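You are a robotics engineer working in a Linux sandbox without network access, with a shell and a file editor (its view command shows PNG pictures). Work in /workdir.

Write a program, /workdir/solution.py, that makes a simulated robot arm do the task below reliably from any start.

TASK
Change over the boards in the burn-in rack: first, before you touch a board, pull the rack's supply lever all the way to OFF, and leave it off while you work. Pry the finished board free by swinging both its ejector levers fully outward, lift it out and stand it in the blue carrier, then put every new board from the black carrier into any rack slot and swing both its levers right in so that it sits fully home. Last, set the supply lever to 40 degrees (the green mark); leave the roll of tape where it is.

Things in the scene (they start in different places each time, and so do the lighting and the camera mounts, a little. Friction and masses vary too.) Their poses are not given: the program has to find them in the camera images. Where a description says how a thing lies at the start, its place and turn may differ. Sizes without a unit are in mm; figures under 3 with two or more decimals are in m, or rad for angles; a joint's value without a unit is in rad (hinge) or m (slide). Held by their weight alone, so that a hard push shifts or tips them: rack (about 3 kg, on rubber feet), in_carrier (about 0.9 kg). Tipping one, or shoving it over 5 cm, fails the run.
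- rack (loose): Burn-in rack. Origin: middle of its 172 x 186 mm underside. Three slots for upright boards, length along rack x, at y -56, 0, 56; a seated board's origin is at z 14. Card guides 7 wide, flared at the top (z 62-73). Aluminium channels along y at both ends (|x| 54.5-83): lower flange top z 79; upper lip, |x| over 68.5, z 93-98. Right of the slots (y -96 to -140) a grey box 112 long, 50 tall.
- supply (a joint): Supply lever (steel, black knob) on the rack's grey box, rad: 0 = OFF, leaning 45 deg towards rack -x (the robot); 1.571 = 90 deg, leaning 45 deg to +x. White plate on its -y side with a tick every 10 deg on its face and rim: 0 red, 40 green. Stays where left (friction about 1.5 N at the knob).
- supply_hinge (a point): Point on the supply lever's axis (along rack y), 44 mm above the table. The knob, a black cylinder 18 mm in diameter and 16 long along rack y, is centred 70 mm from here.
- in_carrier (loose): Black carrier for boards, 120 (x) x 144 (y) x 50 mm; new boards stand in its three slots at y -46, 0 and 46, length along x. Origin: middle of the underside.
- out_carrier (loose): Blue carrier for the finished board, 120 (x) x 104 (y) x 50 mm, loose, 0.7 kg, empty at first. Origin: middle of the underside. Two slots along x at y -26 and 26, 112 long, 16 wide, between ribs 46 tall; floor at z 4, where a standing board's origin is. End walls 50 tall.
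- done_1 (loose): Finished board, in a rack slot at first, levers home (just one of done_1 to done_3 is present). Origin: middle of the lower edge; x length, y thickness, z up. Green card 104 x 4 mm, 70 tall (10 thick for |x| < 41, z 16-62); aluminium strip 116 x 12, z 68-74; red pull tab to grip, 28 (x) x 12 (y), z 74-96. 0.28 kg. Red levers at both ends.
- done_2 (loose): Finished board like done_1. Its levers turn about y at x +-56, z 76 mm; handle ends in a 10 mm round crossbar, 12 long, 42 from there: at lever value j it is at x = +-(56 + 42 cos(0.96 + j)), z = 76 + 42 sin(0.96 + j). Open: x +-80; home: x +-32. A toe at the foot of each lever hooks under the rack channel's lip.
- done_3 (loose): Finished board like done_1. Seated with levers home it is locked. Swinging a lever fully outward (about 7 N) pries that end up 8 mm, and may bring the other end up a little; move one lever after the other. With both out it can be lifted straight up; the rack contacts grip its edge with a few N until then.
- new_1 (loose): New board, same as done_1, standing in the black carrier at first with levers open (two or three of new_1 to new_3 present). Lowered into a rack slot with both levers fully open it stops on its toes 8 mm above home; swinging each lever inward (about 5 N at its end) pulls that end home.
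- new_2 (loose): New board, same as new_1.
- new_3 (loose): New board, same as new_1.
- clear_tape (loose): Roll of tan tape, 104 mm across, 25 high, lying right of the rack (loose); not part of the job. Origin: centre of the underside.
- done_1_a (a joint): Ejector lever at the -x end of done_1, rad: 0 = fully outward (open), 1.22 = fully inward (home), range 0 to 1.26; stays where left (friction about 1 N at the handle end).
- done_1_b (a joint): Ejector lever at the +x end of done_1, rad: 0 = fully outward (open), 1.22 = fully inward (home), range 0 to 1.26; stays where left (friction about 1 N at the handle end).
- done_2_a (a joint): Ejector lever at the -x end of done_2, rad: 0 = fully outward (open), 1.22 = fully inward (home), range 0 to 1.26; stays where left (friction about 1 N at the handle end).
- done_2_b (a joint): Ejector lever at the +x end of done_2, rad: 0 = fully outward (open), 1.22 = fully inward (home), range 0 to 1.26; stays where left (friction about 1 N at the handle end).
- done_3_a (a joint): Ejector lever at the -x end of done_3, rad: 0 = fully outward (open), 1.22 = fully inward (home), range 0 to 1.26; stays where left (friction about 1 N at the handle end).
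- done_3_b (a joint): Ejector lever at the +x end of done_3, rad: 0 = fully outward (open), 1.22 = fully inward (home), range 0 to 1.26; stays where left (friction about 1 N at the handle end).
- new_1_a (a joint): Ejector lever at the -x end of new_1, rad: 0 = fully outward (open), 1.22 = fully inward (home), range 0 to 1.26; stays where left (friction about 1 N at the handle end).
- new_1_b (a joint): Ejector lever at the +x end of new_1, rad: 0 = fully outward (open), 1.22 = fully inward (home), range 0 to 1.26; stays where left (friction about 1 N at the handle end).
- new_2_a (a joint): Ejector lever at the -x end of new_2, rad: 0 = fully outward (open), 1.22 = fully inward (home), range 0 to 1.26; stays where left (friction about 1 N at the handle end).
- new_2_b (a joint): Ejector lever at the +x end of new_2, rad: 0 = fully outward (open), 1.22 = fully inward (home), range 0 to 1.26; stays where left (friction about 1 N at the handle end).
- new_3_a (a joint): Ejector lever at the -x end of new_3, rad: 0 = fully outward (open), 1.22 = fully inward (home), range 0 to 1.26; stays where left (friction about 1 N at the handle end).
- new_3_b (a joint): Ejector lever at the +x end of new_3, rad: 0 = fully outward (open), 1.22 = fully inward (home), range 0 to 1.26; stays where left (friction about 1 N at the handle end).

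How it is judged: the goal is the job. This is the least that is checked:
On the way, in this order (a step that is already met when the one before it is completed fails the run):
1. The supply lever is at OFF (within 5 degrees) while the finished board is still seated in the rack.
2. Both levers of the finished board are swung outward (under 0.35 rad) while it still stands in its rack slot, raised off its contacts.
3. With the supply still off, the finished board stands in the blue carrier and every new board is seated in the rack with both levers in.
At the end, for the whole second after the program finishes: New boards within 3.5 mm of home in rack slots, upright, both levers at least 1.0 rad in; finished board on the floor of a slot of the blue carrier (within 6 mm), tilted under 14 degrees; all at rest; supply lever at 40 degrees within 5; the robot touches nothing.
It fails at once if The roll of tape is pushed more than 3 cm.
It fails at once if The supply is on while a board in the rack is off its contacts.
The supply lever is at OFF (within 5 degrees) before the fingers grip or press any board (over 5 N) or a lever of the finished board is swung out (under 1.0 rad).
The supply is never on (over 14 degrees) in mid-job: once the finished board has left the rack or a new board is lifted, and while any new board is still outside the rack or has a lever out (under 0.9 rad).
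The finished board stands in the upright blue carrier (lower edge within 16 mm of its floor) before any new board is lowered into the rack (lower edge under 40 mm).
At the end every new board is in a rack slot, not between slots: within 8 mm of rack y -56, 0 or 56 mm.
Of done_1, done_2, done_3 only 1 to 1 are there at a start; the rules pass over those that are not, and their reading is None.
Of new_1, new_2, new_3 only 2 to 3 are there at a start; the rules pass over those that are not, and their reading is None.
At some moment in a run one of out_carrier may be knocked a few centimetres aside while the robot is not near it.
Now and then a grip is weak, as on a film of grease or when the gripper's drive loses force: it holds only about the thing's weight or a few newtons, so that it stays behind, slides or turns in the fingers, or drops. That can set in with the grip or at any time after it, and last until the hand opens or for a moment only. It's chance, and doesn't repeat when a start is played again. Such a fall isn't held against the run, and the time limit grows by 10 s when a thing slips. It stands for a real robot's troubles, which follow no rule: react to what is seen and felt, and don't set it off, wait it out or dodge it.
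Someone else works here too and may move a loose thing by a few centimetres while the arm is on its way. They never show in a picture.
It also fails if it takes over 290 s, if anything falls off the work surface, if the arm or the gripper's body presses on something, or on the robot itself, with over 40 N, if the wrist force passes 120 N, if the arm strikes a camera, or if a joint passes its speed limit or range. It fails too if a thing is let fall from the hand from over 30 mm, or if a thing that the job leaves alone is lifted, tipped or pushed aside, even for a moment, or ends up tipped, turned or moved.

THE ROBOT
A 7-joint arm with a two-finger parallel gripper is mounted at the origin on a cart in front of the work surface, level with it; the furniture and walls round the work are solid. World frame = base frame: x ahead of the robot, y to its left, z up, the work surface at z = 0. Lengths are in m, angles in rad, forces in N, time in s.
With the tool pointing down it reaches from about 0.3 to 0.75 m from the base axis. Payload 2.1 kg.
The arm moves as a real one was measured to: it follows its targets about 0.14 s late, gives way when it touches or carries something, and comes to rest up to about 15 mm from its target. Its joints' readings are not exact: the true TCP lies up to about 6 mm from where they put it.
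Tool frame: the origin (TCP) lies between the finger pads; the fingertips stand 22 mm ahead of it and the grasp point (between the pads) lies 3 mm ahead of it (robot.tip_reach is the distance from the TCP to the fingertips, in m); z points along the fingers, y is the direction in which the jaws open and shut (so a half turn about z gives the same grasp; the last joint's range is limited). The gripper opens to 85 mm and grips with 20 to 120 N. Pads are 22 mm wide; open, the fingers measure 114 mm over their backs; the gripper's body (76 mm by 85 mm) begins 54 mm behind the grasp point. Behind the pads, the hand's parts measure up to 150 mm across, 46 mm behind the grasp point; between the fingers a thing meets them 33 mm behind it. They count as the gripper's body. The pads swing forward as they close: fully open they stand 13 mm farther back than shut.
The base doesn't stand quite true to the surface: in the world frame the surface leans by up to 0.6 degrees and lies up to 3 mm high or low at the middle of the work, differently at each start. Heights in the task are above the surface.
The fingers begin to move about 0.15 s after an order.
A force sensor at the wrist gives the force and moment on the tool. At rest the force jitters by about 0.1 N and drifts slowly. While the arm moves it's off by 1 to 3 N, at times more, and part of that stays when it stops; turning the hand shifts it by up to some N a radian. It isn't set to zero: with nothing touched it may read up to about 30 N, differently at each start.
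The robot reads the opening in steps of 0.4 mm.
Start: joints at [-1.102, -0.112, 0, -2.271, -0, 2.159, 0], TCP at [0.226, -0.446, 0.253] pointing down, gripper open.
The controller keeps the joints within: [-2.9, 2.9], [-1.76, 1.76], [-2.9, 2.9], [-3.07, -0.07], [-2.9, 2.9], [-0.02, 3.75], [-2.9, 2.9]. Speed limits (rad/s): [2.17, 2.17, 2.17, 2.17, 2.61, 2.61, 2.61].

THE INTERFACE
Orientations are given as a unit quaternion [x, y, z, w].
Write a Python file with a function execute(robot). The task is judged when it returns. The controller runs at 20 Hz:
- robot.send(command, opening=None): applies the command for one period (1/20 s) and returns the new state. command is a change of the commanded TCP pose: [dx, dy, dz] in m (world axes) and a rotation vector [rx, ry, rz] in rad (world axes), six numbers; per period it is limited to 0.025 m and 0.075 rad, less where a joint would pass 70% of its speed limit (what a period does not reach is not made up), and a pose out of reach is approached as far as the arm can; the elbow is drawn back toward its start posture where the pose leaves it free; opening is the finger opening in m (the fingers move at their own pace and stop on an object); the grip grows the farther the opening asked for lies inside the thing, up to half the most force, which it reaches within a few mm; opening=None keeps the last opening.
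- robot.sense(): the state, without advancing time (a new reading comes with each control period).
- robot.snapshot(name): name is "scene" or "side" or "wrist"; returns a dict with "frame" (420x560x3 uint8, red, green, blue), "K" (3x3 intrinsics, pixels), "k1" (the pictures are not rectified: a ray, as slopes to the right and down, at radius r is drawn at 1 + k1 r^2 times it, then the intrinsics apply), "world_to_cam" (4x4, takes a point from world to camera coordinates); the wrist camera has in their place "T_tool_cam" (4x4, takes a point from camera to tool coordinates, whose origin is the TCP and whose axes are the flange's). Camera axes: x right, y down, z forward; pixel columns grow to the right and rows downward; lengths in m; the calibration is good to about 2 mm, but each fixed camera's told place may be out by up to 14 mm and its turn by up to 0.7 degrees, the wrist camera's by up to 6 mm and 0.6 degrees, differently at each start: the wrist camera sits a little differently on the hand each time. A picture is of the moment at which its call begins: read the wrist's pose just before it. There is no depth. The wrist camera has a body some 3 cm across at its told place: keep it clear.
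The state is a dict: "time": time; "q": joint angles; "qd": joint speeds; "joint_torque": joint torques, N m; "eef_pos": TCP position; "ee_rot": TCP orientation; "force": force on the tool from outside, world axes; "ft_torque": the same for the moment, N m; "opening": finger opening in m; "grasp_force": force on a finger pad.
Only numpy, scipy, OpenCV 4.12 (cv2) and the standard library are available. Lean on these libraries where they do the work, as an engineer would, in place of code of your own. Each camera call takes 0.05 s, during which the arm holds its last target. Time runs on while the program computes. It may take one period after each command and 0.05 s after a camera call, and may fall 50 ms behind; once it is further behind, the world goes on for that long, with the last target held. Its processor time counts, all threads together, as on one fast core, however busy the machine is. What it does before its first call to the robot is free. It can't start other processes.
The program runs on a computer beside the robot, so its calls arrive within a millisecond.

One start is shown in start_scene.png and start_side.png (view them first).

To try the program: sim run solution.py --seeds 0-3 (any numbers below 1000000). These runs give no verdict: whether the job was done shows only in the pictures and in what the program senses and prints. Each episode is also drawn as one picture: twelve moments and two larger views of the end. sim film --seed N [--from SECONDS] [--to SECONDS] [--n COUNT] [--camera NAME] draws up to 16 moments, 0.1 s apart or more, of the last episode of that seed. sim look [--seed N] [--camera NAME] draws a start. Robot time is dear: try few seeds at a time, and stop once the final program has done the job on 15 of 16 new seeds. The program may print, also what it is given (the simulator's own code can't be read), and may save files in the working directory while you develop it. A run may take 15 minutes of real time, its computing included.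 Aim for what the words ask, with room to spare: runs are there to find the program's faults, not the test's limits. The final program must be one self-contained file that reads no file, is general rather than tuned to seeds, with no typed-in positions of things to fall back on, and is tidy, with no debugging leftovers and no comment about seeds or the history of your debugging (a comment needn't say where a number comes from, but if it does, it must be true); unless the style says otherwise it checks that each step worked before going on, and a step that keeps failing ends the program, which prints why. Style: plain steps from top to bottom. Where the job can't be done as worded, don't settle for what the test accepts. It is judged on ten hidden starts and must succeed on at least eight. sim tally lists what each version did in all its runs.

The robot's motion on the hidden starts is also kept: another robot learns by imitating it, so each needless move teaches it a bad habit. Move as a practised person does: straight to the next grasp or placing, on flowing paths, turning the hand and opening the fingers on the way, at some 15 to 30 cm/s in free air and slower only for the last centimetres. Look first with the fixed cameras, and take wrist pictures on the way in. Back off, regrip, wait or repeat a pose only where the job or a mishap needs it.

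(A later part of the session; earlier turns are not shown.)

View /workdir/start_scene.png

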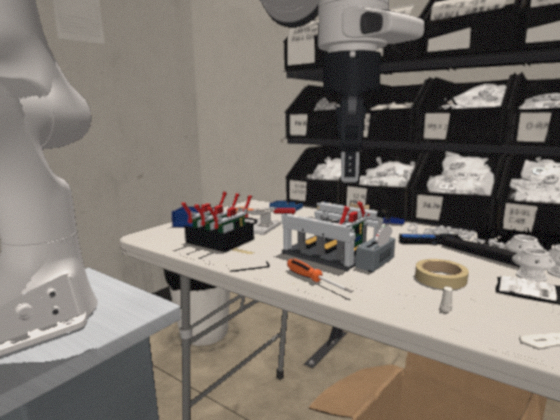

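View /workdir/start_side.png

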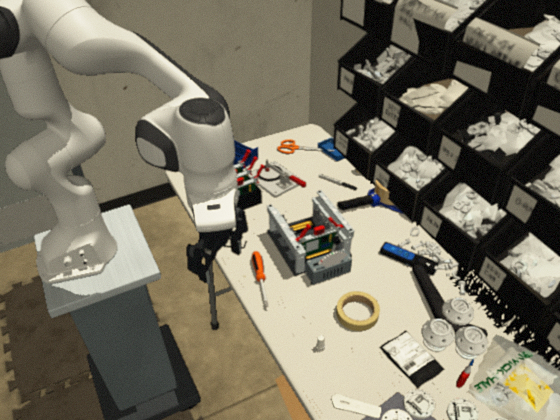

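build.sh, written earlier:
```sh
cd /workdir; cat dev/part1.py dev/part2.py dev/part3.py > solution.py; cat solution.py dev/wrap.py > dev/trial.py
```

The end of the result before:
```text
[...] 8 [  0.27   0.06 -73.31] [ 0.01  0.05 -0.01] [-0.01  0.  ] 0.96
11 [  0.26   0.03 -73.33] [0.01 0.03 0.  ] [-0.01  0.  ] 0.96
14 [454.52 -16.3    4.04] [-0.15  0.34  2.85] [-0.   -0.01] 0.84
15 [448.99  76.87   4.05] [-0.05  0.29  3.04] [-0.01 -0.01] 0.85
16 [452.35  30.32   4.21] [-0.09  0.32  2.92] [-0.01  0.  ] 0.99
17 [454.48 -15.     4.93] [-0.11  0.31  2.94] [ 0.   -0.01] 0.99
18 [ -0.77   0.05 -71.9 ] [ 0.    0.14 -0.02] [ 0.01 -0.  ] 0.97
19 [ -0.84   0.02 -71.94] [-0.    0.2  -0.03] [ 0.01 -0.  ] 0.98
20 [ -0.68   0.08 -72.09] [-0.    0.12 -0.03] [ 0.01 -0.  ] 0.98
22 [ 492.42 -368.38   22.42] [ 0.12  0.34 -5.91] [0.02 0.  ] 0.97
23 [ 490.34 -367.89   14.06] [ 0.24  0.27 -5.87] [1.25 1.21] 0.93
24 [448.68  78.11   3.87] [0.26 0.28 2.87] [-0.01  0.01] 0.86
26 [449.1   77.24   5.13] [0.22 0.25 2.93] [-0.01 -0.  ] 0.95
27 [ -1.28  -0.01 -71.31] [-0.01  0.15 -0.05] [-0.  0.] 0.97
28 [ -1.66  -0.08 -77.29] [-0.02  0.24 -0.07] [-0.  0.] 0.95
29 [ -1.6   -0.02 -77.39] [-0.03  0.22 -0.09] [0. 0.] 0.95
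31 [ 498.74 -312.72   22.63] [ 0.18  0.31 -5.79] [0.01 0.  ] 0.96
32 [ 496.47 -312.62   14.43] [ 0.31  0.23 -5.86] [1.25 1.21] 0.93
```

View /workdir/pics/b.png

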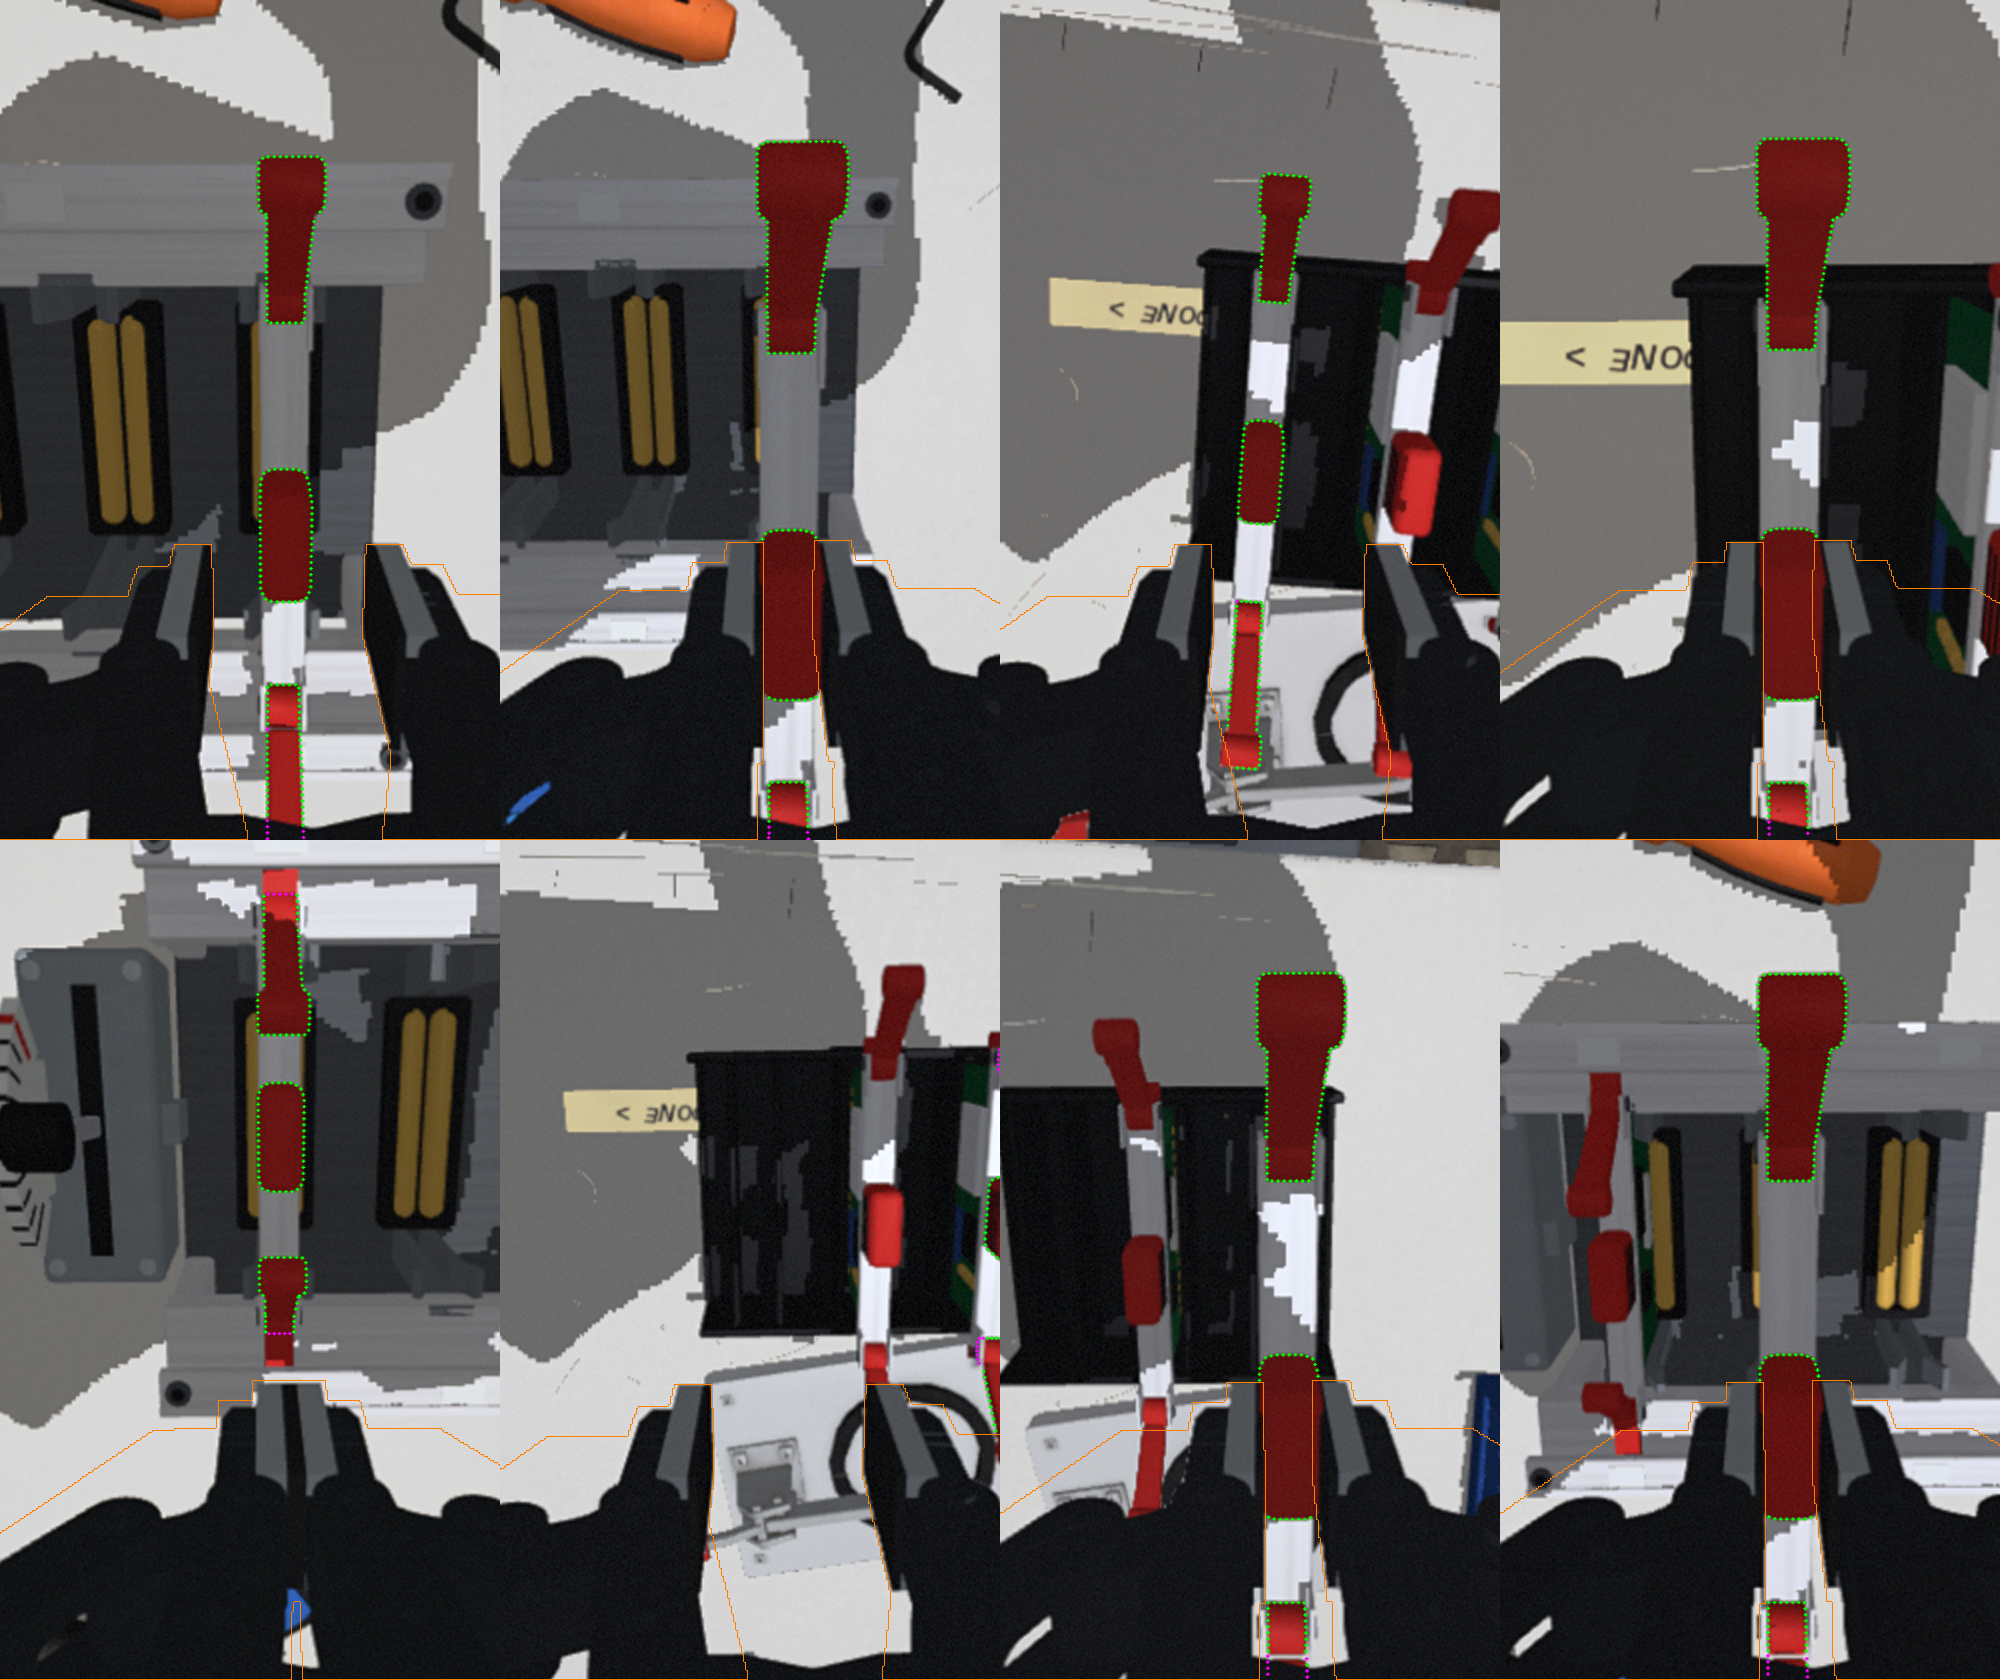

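```bash
cd /workdir; python3 - <<'E'
s=open('dev/part1.py').read()
a=s.index("TAB = ");b=s.index("def placed")
s=s[:a]+'''TAB = rounded(grid((-14, 14), (-6, 6), (73.6, 95.4)), 3)
LEVER = [("red", roller(5.4, 8.6, 0)),
         ("red", np.vstack([grid([6], (-4.5, 4.5), (-1.5, 1.5)), grid([42], (-4.5, 4.5), (-3, 3))])),
         ("red", roller(5, 11.8, 1) + [42 * MM, 0, 0])]


'''+s[b:]
s=s.replace("grid((-20, 20), (s * (gap + 1), s * (gap + 22)), (tip + 39, tip + 48))","grid((-14, 20), (s * (gap + 1), s * (gap + 22)), (tip + 39, tip + 48))").replace("grid((-15, 15), (s * 7, s * (0.5 * gap + 54)), (80, 95))","grid((-17, 15), (s * 7, s * (0.5 * gap + 54)), (80, 95))")
a=s.index("# Marks are");b=s.index("# ---------------------------------------------------------------- vision")
s=s[:a]+'''# Marks are (colour, weight, points): places on a thing where that colour must show, or must not.

GOLD_MARKS = [("gold", 1, grid((-32, -16, 0, 16, 32), np.add.outer(RACK_SLOTS, (-5, 5)).ravel(), [22]))]
BLUE_MARKS = [("blue", 1, np.vstack([grid((-57, 57), (-48, 0, 48), (2, 48)), grid([0], (-48, 48), [2])]))]


def board_marks(value, y=0, z=0):
    spots = [(x, 93) for x in (-10, 0, 10)]
    spots += [lever_point(side, value, radius) for side in SIDES for radius in (22, 40, 44)]
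    marks = [("red", 1, np.array([(x, y, z + round(height)) for x, height in spots]) * MM)]
    if value == 0:
        marks.append(("red", -0.6, grid((-38, -28, 30, 40), [y], [z + 74])))
    return marks


'''+s[b:]
s=s.replace("for _, points in marks) / cell)","for *_, points in marks) / cell)").replace("for colour, points in marks:","for colour, weight, points in marks:").replace("0.3) / (len(points) * len(marks))","0.3) * weight / len(points)").replace("and their share.","and its score.")
s=s.replace('''    def search(self''','''    def share(self, colour, points):
        """The share of the points that show a colour."""
        return sample(self.colour(colour)[0], self.project(points)).mean()

    def search(self''')
s=s.replace('''class Failure(Exception):
    """A step that cannot be completed."""
''','''class Failure(Exception):
    """A step that cannot be completed."""


class Dropped(Exception):
    """The board has left the fingers."""
''')
open('dev/part1.py','w').write(s)

s=open('dev/part2.py').read()
a=s.index("    def settle(")
s=s[:a]+'''    def press(self, *poses, speed, limit, slack):
        """Push along a path; True if the hand gets to within slack mm of its end in the last direction."""
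        direction = poses[-1][:3] - (self.goal, *poses)[-2][:3]
        direction /= np.linalg.norm(direction)
        self.tare()
        self.start(*poses, speed=speed)
        for _ in range(int((self.moves[-1][1] + 0.8) / PERIOD)):
            self.step()
            arrived = (self.goal - self.pose())[:3] @ direction < slack * MM
            if arrived and not self.moves or -self.force() @ direction > limit or np.linalg.norm(self.force()) > 25:
                break
        self.halt()
        return arrived

    def halt(self):
        """Stay where the hand is now and stop pressing."""
        self.moves, self.goal = [], np.r_[self.pose()[:3], self.planned()[3:]]
        self.integral = self.free_integral.copy()

    def wait_for(self, condition, timeout):
        for _ in range(int(timeout / PERIOD)):
            if condition(self.state):
                return True
            self.step()
        return False

'''
s=s.replace("        self.opening = None\n","        self.opening, self.holding = None, False\n")
s=s.replace("""self.state["force"]]
        self.keep_time()
""","""self.state["force"]]
        self.keep_time()
        if self.holding and self.state["opening"] < 6 * MM:
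            raise Dropped
""")
open('dev/part2.py','w').write(s)
s=open('dev/wrap.py').read()
s=s.replace("_TRACE='push_supply swing_lever take_board lower_board let_go'","_TRACE='push_supply swing_lever grip lift lower let_go recover'").replace("        s0(s);_L['steps'].append((s.state,s.planned(),s.pose(),s.force()))","        try:s0(s)\n        finally:_L['steps'].append((s.state,s.planned(),s.pose(),s.force()))")
s=s.replace("print('key',key)","print('key',key);print('weak',[(round(s[0]['time'],2),round(s[0]['grasp_force'])) for a,s in zip(_L['steps'],_L['steps'][1:]) if a[0]['grasp_force']>50 and s[0]['grasp_force']<45 and s[0]['opening']<.0122]);print('held',[(round(_L['views'][f[0]][2]['time'],1),round(f[4][2]*1e3),round(np.degrees(f[4][4]))) for f in _L['fits'] if 'held' in f[3] and f[5]>.7 and (abs(f[4][2]+.073)>.003 or abs(f[4][4])>.02)]);print('last',_L['txt'][-1][1:] if _L['txt'] else '')")
open('dev/wrap.py','w').write(s)
E
cat > dev/part3.py <<'E'

# ---------------------------------------------------------------- looking

TABLE_MIDDLE, TABLE_SPAN = (0.55, 0.0), 0.45    # the stretch of table within the arm's reach
FACING_YAWS = np.radians(np.arange(-36, 37, 6))
TRIES = 3


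class Cell:
    """The arm, and what is known of the things round it."""

    def __init__(self, robot):
        self.robot, self.arm = robot, Arm(robot)
        self.hand_to_camera = None
        self.rack = self.blue = None    # poses
        self.black = None               # pose on the table under the next new board
        self.slots = {}                 # rack slot -> (height, lever value) of the board in it
        self.held = None                # state, in the hand's frame, of the board in the fingers

    def fixed_view(self, name):
        shot = self.robot.snapshot(name)
        return View(shot, shot["world_to_cam"])

    def wrist_view(self):
        self.arm.state = self.robot.sense()
        view = View(self.robot.snapshot("wrist"), self.hand_to_camera @ np.linalg.inv(self.arm.hand()))
        view.pose = self.arm.pose()
        view.hide(placed(view.pose, hand_model(self.arm.state["opening"])))
        return view

    def levelled(self, pose):
        """The pose with the table's slight lean, as the rack shows it."""
        lean = pose_of(matrix(self.rack) @ matrix([0, 0, 0, 0, 0, pose[5] - self.rack[5]]))[3:5]
        return np.r_[pose[:3], lean, pose[5]]


def best(results):
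    """Of (result, score, ...) tuples, the one with the highest score."""
    return max(results, key=lambda result: result[1])


def calibrate_wrist_camera(cell):
    """Find how the camera sits on the hand from where it sees the open finger pads."""
    shot = cell.robot.snapshot("wrist")
    view = View(shot, np.linalg.inv(shot["T_tool_cam"]) @ cell.arm.flip)
    pads = pad_model(cell.arm.state["opening"])
    offset, quality = view.fit(lambda x: placed(x, pads), np.zeros(6), [4 * MM] * 3 + [0.005] * 3, (18, 12, 6, 3, 3))
    if quality < 0.5:
        raise Failure("the wrist camera does not see the finger pads")
    cell.hand_to_camera = view.to_camera @ matrix(offset)


def search_rack(view, centre, span, resolution):
    """(pose, score, slot) of the rack with the finished board seated in one of its slots."""
    return best((*view.search(GOLD_MARKS + board_marks(LEVER_HOME, slot, SEATED_Z), (*centre[:2], 0), span,
                              FACING_YAWS, resolution), slot) for slot in RACK_SLOTS)


def search_carriers(cell):
    """Rough places of the two carriers from the fixed cameras."""
    views = [cell.fixed_view("side"), cell.fixed_view("scene")]
    for view in views:
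        view.hide(placed(cell.rack, [(None, grid((-85, 85), (-93, 93), (0, 130)))]))
    blue, blue_score = best(view.search(BLUE_MARKS, (*TABLE_MIDDLE, 0), TABLE_SPAN,
                                        np.radians(np.arange(0, 180, 30)), 8 * MM) for view in views)
    for view in views:
        black, black_score = view.search(board_marks(0), (*TABLE_MIDDLE, CARRIER_FLOOR_Z * MM), TABLE_SPAN,
                                         FACING_YAWS, 5 * MM)
        if black_score > 0.55:
            break
    if min(blue_score, black_score) < 0.35:
        raise Failure("the fixed cameras do not find both carriers")
    cell.blue, cell.black = (np.r_[pose[:2], 0, 0, 0, 0] for pose in (blue, black))


def see_rack(cell, view):
    """Update the rack's pose from a wrist picture; it may have been moved since the last one."""
    boards = [(None, part) for slot, (height, value) in cell.slots.items()
              for _, part in board_model([0, slot * MM, height * MM, 0, 0, 0, value, value])]

    def fit(start):
        return view.fit(lambda x: placed(x, RACK + boards), start, [6 * MM, 6 * MM, 4 * MM, 0.008, 0.008, 0.06])

    pose, quality = fit(cell.rack)
    if quality < 0.65:
        marks = GOLD_MARKS + [mark for slot, (height, value) in cell.slots.items()
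                              for mark in board_marks(value, slot, height)]
        guess, _ = view.search(marks, cell.rack, 0.045, cell.rack[5] + np.radians(np.arange(-15, 16, 2.5)), 2 * MM)
        pose, quality = best([(pose, quality), fit(cell.levelled(guess))])
    if quality < 0.45:
        raise Failure("the wrist camera does not find the rack")
    cell.rack = pose


def see_supply(cell, view):
    """The supply lever's angle."""
    def model(angle):
        x, z = knob_point(angle[0])
        return placed(shifted(cell.rack, x, KNOB_Y, z), [("dark", KNOB)])

    def darkness(angle):
        (_, knob), = model([angle])
        inside = view.project(0.8 * knob + 0.2 * knob.mean(0))
        return np.where(sample(view.hidden, inside, 255), -100, sample(view.colour("dark")[1], inside)).mean()

    guesses = sorted(np.radians(np.arange(0, 91, 4)), key=darkness)[-3:]
    angle, quality = best(view.fit(model, [guess], [0.05], (6, 3)) for guess in guesses)
    if quality < 0.35:
        raise Failure("the wrist camera does not see the supply knob")
    return angle[0]


def see_blue_carrier(cell, view, span):
    """Update the blue carrier's pose, taking the heading nearest the last one.  False if it is not seen."""
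    guess, _ = view.search(BLUE_MARKS, (*cell.blue[:2], 0), span, np.radians(np.arange(0, 180, 7.5)), 3 * MM)
    pose, quality = best(view.fit(lambda x: placed(x, BLUE_CARRIER), cell.levelled(guess + [0, 0, 0, 0, 0, turn]),
                                  [8 * MM, 8 * MM, 4 * MM, 0.004, 0.004, 0.1], (14, 8, 4, 3))
                         for turn in (0, np.pi / 2))
    if quality < 0.55:
        return False
    pose[5] -= np.pi * np.round((pose[5] - cell.blue[5]) / np.pi)
    cell.blue = cell.levelled(pose)
    return True


def see_board(view, pose, value):
    """The state of a board standing near a pose with its levers near a value, or None."""
    state, quality = view.fit(board_model, np.r_[pose[:6], value, value],
                              [4 * MM, 4 * MM, 3 * MM, 0.006, 0.006, 0.05, 0.06, 0.06])
    return state if quality > 0.62 else None


def find_board(cell, view, near, span):
    """The state of a board with open levers that stands within span of a pose, or None."""
    guess, score = view.search(board_marks(0), near, span, near[5] + np.radians(np.arange(-24, 25, 3)))
    return see_board(view, cell.levelled(guess), 0) if score > 0.45 else None


def see_new_boards(cell, view):
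    """The boards standing in the black carrier, from right to left."""
    near = np.r_[cell.black[:2], CARRIER_FLOOR_Z * MM, cell.black[3:]]
    first = find_board(cell, view, near, 0.12)
    if first is not None and view.share("blue", apply(matrix(first), grid((-30, 0, 30), (-16, 16), [40]))) > 0.4:
        view.hide(board_model(first))
        first = find_board(cell, view, near, 0.12)
    if first is None:
        return []
    others = [shifted(first, y=k * BLACK_PITCH) for k in (-2, -1, 1, 2)]
    others = [see_board(view, pose, 0) for pose in others
              if view.share("red", apply(matrix(pose), board_marks(0)[0][2])) > 0.3]
    return sorted([first] + [state for state in others if state is not None], key=lambda state: state[1])


def see_held_board(cell):
    """Update how the board sits in the fingers.  Returns the picture, with the board hidden in it."""
    view = cell.wrist_view()

    def model(x):
        return placed(view.pose, board_model(x))

    def fit(start):
        return view.fit(model, start, [4 * MM, 0.5 * MM, 8 * MM, 0, 0.06, 0.003, 0.02, 0], (12, 6, 3, 3))

    state, quality = fit(cell.held)
    if quality < 0.8:
        starts = [np.r_[shifted([0, 0, 0, 0, pitch, 0], z=-GRIP_Z - slide), 0, 0]
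                  for slide in (0, 8, 16) for pitch in (-0.2, 0, 0.2)]
        state, quality = best([(state, quality)] + [fit(start) for start in starts])
    if quality < 0.55:
        raise Dropped
    cell.held = state
    view.hide(model(state))
    return view


# ---------------------------------------------------------------- pushing levers

OVER_LEVERS_Z = 152    # fingertips clear of the levers of any standing board


def hop(arm, frame, x, y, z):
    """Go up over the levers, across, and down to (x, y, z) of a frame."""
    here = apply(np.linalg.inv(matrix(frame)), arm.goal[:3]) / MM
    if here[2] < OVER_LEVERS_Z - 4:
        arm.go(shifted(frame, here[0], here[1], OVER_LEVERS_Z), within=0.6 * (OVER_LEVERS_Z - here[2]))
    arm.go(shifted(frame, x, y, OVER_LEVERS_Z), within=14)
    arm.go(shifted(frame, x, y, z), speed=MEDIUM, within=4)


def push_supply(cell, start, end):
    """Push the supply knob along its arc from one angle to another, and draw back from it."""
    arm, side = cell.arm, np.sign(start - end)
    path = [(x + side * (9 + PAD_HALF_WIDTH), KNOB_Y, z - 5) for x, z in map(knob_point, np.linspace(start, end, 8))]
    hop(arm, cell.rack, path[0][0] + 6 * side, *path[0][1:])
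    arm.press(*[shifted(cell.rack, *spot) for spot in path], speed=0.12, limit=9, slack=4.5 if end < 0 else 1)


def crossbar_push(side, value, outward):
    """(x, z) in the rack's frame of the fingertips when they touch the crossbar of a board's lever."""
    x, _ = lever_point(side, value)
    return x + side * (5 + PAD_HALF_WIDTH) * (-1 if outward else 1), np.interp(value, (0.6, LEVER_HOME), (124, 119.5))


def swing_lever(cell, slot, side, start, end):
    """Push a lever of the board in a slot from one value to another; True if the fingers get there."""
    path = [crossbar_push(side, value, end < start) for value in np.linspace(start, end, 4)]
    return cell.arm.press(*[shifted(cell.rack, x, slot, z) for x, z in path], speed=SLOW, limit=15, slack=3.5)


# ---------------------------------------------------------------- carrying boards

GRIP_Z = 73      # fingertips above a held board's lower edge
CARRY_Z = 146    # a carried board's lower edge above the table
READY = 0.032    # finger opening round a pull tab


def hand_for(cell, board_pose):
    """The hand's pose that puts the held board at a pose."""
    pose = pose_of(matrix(board_pose) @ np.linalg.inv(matrix(cell.held)))
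    pose[5] -= 2 * np.pi * np.round((pose[5] - board_pose[5]) / (2 * np.pi))
    return pose


def grip(cell, board):
    """Come down on a standing board's tab and grip it; True if the grip is firm."""
    arm, grasp = cell.arm, shifted(cell.levelled(board), z=GRIP_Z)
    arm.opening = READY
    arm.tare()
    if np.linalg.norm((arm.goal - shifted(grasp, z=35))[:2]) > 4 * MM:
        arm.go(shifted(grasp, z=35), within=10)
    arm.start(grasp, speed=0.15)
    if not arm.run(within=2, limit=10):
        return False
    arm.opening = 0.0
    firm = arm.wait_for(lambda state: state["grasp_force"] > 40, 0.7) and arm.state["opening"] > 8 * MM
    cell.held = np.r_[pose_of(np.linalg.inv(arm.hand()) @ matrix(board)) * [1, 0, 1, 0, 1, 0], 0, 0]
    arm.holding = firm
    return firm


def lift(cell, board):
    """Lift the gripped board clear, checking on the way; False if it is sliding out of the fingers."""
    arm, rise = cell.arm, CARRY_Z - board[2] / MM
    arm.start(shifted(arm.goal, z=rise), speed=0.26)
    for remaining in (rise - 10, 35):
        if not arm.run(within=remaining, limit=18):
            raise Failure("the board is stuck in its slot")
        see_held_board(cell)
        if cell.held[2] < -(GRIP_Z + 7) * MM or abs(cell.held[4]) > 0.06 or arm.state["grasp_force"] < 20:
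            return False
    return True


def lower(cell, place, limit):
    """Lower the held board straight into a slot; returns how many mm above the place it stops."""
    arm = cell.arm
    arm.tare()
    arm.start(hand_for(cell, shifted(place, z=8)), speed=0.16)
    if arm.run(within=6, limit=8):
        arm.start(hand_for(cell, shifted(place, z=-2.5)), speed=0.04)
        arm.run(limit=limit)
    arm.halt()
    return (np.linalg.inv(matrix(place)) @ arm.hand() @ matrix(cell.held))[2, 3] / MM


def let_go(cell):
    arm = cell.arm
    arm.holding, arm.opening, cell.held = False, READY, None
    arm.wait_for(lambda state: state["opening"] > 0.016, 1.0)


def pick_up(cell, board):
    """Take a standing board out of its slot, setting it back and gripping afresh if it slips."""
    arm = cell.arm
    for _ in range(TRIES + 1):
        try:
            if grip(cell, board):
                if lift(cell, board):
                    return
                arm.brake()
                see_held_board(cell)
                lower(cell, cell.levelled(board), 5)
        except Dropped:
            arm.brake()
        let_go(cell)
        arm.go(shifted(cell.levelled(board), z=125), speed=MEDIUM, within=5)
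        board = find_board(cell, cell.wrist_view(), board, 0.025)
        if board is None:
            raise Dropped
    raise Failure("the board keeps slipping out of the fingers")


# ---------------------------------------------------------------- the steps of the job

def approach_rack(cell):
    """Find the rack and fly over it.  Returns the finished board's slot and the supply lever's angle."""
    side_view = cell.fixed_view("side")
    calibrate_wrist_camera(cell)
    rough, score, _ = search_rack(side_view, TABLE_MIDDLE, TABLE_SPAN, 5 * MM)
    if score < 0.7:
        raise Failure("the side camera does not find the rack")
    cell.arm.opening = 0.0
    cell.arm.go(shifted(rough, 40, -72, 195), within=25)
    view = cell.wrist_view()
    cell.rack, _, slot = search_rack(view, rough, 0.08, 2.5 * MM)
    cell.slots = {slot: (SEATED_Z, LEVER_HOME)}
    see_rack(cell, view)
    return slot, see_supply(cell, view)


def switch_off(cell, angle):
    for _ in range(TRIES):
        push_supply(cell, angle, -0.05)
        search_carriers(cell)
        cell.arm.go(shifted(cell.arm.goal, 15, 0, 65), within=45)
        angle = see_supply(cell, cell.wrist_view())
        if angle < np.radians(3):
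            return
    raise Failure("the supply lever does not go to OFF")


def pry_free(cell, slot):
    """Swing both levers of the finished board out.  Returns the raised board's state."""
    arm = cell.arm
    for _ in range(TRIES):
        arm.opening = 0.0
        arm.go(shifted(cell.rack, 0, slot, 168), within=18)
        see_rack(cell, cell.wrist_view())
        arm.go(shifted(cell.rack, 0, slot, 120), speed=MEDIUM, within=4)
        swung = swing_lever(cell, slot, -1, LEVER_HOME, -0.06)
        arm.go(shifted(cell.rack, 0, slot, 122), speed=MEDIUM, within=15)
        swung &= swing_lever(cell, slot, 1, LEVER_HOME, -0.06)
        arm.opening = READY
        arm.go(shifted(cell.rack, 0, slot, 128), speed=MEDIUM, within=5)
        board = see_board(cell.wrist_view(), shifted(cell.rack, 0, slot, ON_TOES_Z), 0)
        if swung and board is not None and max(board[6:]) < 0.15:
            cell.slots = {}
            return board
    raise Failure("the finished board's levers do not swing out")


def stand_in_blue_carrier(cell):
    """Carry the held board to the blue carrier's slot that is farther from the black one, and let go."""
    arm = cell.arm
    for _ in range(TRIES):
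        arm.go(hand_for(cell, shifted(cell.blue, z=CARRY_Z)), within=110)
        if see_blue_carrier(cell, see_held_board(cell), 0.11):
            break
        search_carriers(cell)
    else:
        raise Failure("the wrist camera does not find the blue carrier")
    y = max(BLUE_SLOTS, key=lambda y: np.linalg.norm((shifted(cell.blue, y=y) - cell.black)[:2]))
    arm.go(hand_for(cell, shifted(cell.blue, y=y, z=CARRY_Z)), within=25)
    for _ in range(TRIES):
        arm.go(hand_for(cell, shifted(cell.blue, y=y, z=78)), within=20)
        if see_blue_carrier(cell, see_held_board(cell), 0.05):
            arm.go(hand_for(cell, shifted(cell.blue, y=y, z=62)), within=6)
            if lower(cell, shifted(cell.blue, y=y, z=CARRIER_FLOOR_Z), 5) < 6:
                break
    else:
        raise Failure("the finished board does not go into the blue carrier")
    let_go(cell)
    arm.go(shifted(cell.blue, y=y, z=190), within=70)
    board = see_board(cell.wrist_view(), shifted(cell.blue, y=y, z=CARRIER_FLOOR_Z), 0)


def take_new_board(cell):
    """Take the rightmost board out of the black carrier.  Returns how many were standing in it."""
    arm = cell.arm
    arm.opening = READY
    for height in (200, 260):
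        arm.go(shifted(cell.black, 25, 0, height), within=35)
        boards = see_new_boards(cell, cell.wrist_view())
        if boards:
            break
    else:
        raise Failure("the wrist camera finds no new board")
    board = boards[0]
    for _ in range(TRIES):
        arm.go(shifted(cell.levelled(board), z=140), within=14)
        view = cell.wrist_view()
        seen = see_board(view, board, 0)
        if seen is not None:
            break
        board = (see_new_boards(cell, view) or [board])[0]
    else:
        raise Failure("the wrist camera has lost the new board")
    cell.black = shifted(boards[1] if boards[1:] else board, z=-CARRIER_FLOOR_Z)
    pick_up(cell, seen)
    return len(boards)


def stand_in_rack(cell, slot):
    """Carry the held board to a rack slot, lower it onto its toes and let go."""
    arm = cell.arm
    arm.go(hand_for(cell, shifted(cell.rack, 0, slot, CARRY_Z)), within=28)
    for _ in range(TRIES):
        arm.go(hand_for(cell, shifted(cell.rack, 0, slot, 108)), within=14)
        see_rack(cell, see_held_board(cell))
        arm.go(hand_for(cell, shifted(cell.rack, 0, slot, 94)), within=6)
        if lower(cell, shifted(cell.rack, 0, slot, ON_TOES_Z), 9) < 3:
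            break
    else:
        raise Failure("the new board does not go into its slot")
    let_go(cell)
    cell.slots[slot] = (ON_TOES_Z, 0)
    see_board(cell.wrist_view(), shifted(cell.rack, 0, slot, ON_TOES_Z), 0)


def lock_in(cell, slot):
    """Swing both levers of the board in a slot right in, and check that it sits home."""
    arm = cell.arm
    arm.go(shifted(cell.rack, 0, slot, OVER_LEVERS_Z), within=32)
    arm.opening = 0.0
    cell.slots[slot] = (SEATED_Z, LEVER_HOME)
    for _ in range(TRIES):
        for side, end in ((-1, 1.29), (1, 1.25)):
            x, z = crossbar_push(side, 0, False)
            hop(arm, cell.rack, x + 7 * side, slot, z)
            swing_lever(cell, slot, side, 0, end)
            arm.goal_shift = None
        arm.go(shifted(arm.goal, 3, 0, 65), within=25)
        view = cell.wrist_view()
        board = see_board(view, shifted(cell.rack, 0, slot, SEATED_Z), LEVER_HOME)
        see_rack(cell, view)
        if board is not None and min(board[6:]) > 1.12 and (board - cell.rack)[2] < (SEATED_Z + 2.5) * MM:
            return
    raise Failure("the new board's levers do not pull it home")


def set_supply(cell):
    arm, angle = cell.arm, 0.0
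    for _ in range(TRIES):
        arm.opening = 0.0
        push_supply(cell, angle, SUPPLY_SETTING)
        arm.go(shifted(arm.goal, 5 * np.sign(angle - SUPPLY_SETTING), 0, 70), within=45)
        arm.opening = 0.06
        arm.run()
        angle = see_supply(cell, cell.wrist_view())
        if abs(angle - SUPPLY_SETTING) < np.radians(2.5):
            return
    raise Failure("the supply lever does not stay at the green mark")


def execute(robot):
    cell = Cell(robot)
    try:
        slot, supply_angle = approach_rack(cell)
        switch_off(cell, supply_angle)
        pick_up(cell, pry_free(cell, slot))
        stand_in_blue_carrier(cell)

        waiting = 2
        for slot in reversed(RACK_SLOTS):
            waiting = max(waiting, take_new_board(cell)) - 1
            stand_in_rack(cell, slot)
            lock_in(cell, slot)
            if not waiting:
                break

        set_supply(cell)
    except Dropped:
        print("Stopped: a board has fallen")
        cell.arm.holding = False
        cell.arm.brake()
        cell.arm.wait_for(lambda s: False, 1.0)
        cell.wrist_view(); cell.fixed_view("side"); cell.fixed_view("scene")
    except Failure as failure:
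        print("Stopped:", failure)
E
python3 - <<'E'
s=open('/workdir/dev/part1.py').read()
s=s.replace("BLUE_SLOTS = (-26, 26)\n","BLUE_SLOTS = (-26, 26)\nBLACK_PITCH = 46\n").replace("PAD_HALF_WIDTH = 11","PAD_HALF_WIDTH = 11.5")
open('/workdir/dev/part1.py','w').write(s)
s=open('/workdir/dev/part2.py').read()
s=s.replace('''    def wait_for(''','''    def brake(self):
        """Give up the moves under way and slow smoothly to rest."""
        pose, velocity = self.planned(), (self.planned(0.01) - self.planned()) / 0.01
        self.holding, self.goal = False, pose + 0.15 * velocity
        self.moves = [(self.clock - 0.28, 0.56, lambda done: 0.3 * velocity * (1 - done))]
        self.run()

    def wait_for(''').replace("self.holding, self.goal = False, pose + 0.15 * velocity","self.goal = pose + 0.15 * velocity")
s=s.replace("            raise Dropped","            self.holding = False\n            raise Dropped")
open('/workdir/dev/part2.py','w').write(s)
s=open('/workdir/dev/part3.py').read()
s=s.replace("            arm.goal_shift = None\n","")
open('/workdir/dev/part3.py','w').write(s)
E
sh dev/build.sh; sim run dev/trial.py --seeds 0-3
```

```text
seed 0: ran (29.95 s)
  peaks (forces smoothed over 0.04 s; joint_speed as a share of its limit): {'wrist_N': 11.14, 'joint_speed': 0.41}
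  printed:
    Traceback (most recent call last):
      File "/workdir/dev/trial.py", line 1011, in execute
        try:_execute(robot)
            ~~~~~~~~^^^^^^^
      File "/workdir/dev/trial.py", line 960, in execute
        lock_in(cell, slot)
        ~~~~~~~^^^^^^^^^^^^
      File "/workdir/dev/trial.py", line 929, in lock_in
        if board is not None and min(board[6:]) > 1.12 and (board - cell.rack)[2] < (SEATED_Z + 2.5) * MM:
                                                            ~~~~~~^~~~~~~~~~~
    ValueError: operands could not be broadcast together with shapes (8,) (6,) 
    
    key 21729
    weak []
    held []
    last ('#29 v19 fit<see_rack q=0.83', array([ 0.5 , -0.31,  0.  , -0.  ,  0.01, -0.11]))
seed 1: ran (29.85 s)
  peaks (forces smoothed over 0.04 s; joint_speed as a share of its limit): {'wrist_N': 12.38, 'joint_speed': 0.56}
  printed:
    Traceback (most recent call last):
      File "/workdir/dev/trial.py", line 1011, in execute
        try:_execute(robot)
            ~~~~~~~~^^^^^^^
      File "/workdir/dev/trial.py", line 960, in execute
        lock_in(cell, slot)
        ~~~~~~~^^^^^^^^^^^^
      File "/workdir/dev/trial.py", line 929, in lock_in
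        if board is not None and min(board[6:]) > 1.12 and (board - cell.rack)[2] < (SEATED_Z + 2.5) * MM:
                                                            ~~~~~~^~~~~~~~~~~
    ValueError: operands could not be broadcast together with shapes (8,) (6,) 
    
    key 79550
    weak []
    held []
    last ('#29 v19 fit<see_rack q=0.76', array([ 0.58, -0.22, -0.  , -0.  ,  0.01,  0.07]))
seed 2: ran (31.45 s)
  peaks (forces smoothed over 0.04 s; joint_speed as a share of its limit): {'wrist_N': 11.36, 'joint_speed': 0.52}; upsets: ['out_carrier was moved 19 mm at 14.5 s']
  printed:
    Traceback (most recent call last):
      File "/workdir/dev/trial.py", line 1011, in execute
        try:_execute(robot)
            ~~~~~~~~^^^^^^^
      File "/workdir/dev/trial.py", line 960, in execute
        lock_in(cell, slot)
        ~~~~~~~^^^^^^^^^^^^
      File "/workdir/dev/trial.py", line 929, in lock_in
        if board is not None and min(board[6:]) > 1.12 and (board - cell.rack)[2] < (SEATED_Z + 2.5) * MM:
                                                            ~~~~~~^~~~~~~~~~~
    ValueError: operands could not be broadcast together with shapes (8,) (6,) 
    
    key 78015
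    weak []
    held []
    last ('#28 v19 fit<see_rack q=0.85', array([ 0.51, -0.21, -0.  ,  0.01,  0.01, -0.09]))
seed 3: ran (31.0 s)
  peaks (forces smoothed over 0.04 s; joint_speed as a share of its limit): {'wrist_N': 14.04, 'joint_speed': 0.57}; upsets: ['out_carrier was moved 25 mm at 13.2 s']
  printed:
    Traceback (most recent call last):
      File "/workdir/dev/trial.py", line 1011, in execute
        try:_execute(robot)
            ~~~~~~~~^^^^^^^
      File "/workdir/dev/trial.py", line 960, in execute
        lock_in(cell, slot)
        ~~~~~~~^^^^^^^^^^^^
      File "/workdir/dev/trial.py", line 929, in lock_in
        if board is not None and min(board[6:]) > 1.12 and (board - cell.rack)[2] < (SEATED_Z + 2.5) * MM:
                                                            ~~~~~~^~~~~~~~~~~
    ValueError: operands could not be broadcast together with shapes (8,) (6,) 
    
    key 20337
    weak []
    held []
    last ('#29 v19 fit<see_rack q=0.82', array([ 0.55, -0.33, -0.  , -0.01, -0.01,  0.  ]))
seed 0 drawn, picture: /workdir/pics/film_37_0.png
seed 1 drawn, picture: /workdir/pics/film_37_1.png
seed 2 drawn, picture: /workdir/pics/film_37_2.png
seed 3 drawn, picture: /workdir/pics/film_37_3.png
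4 run
```

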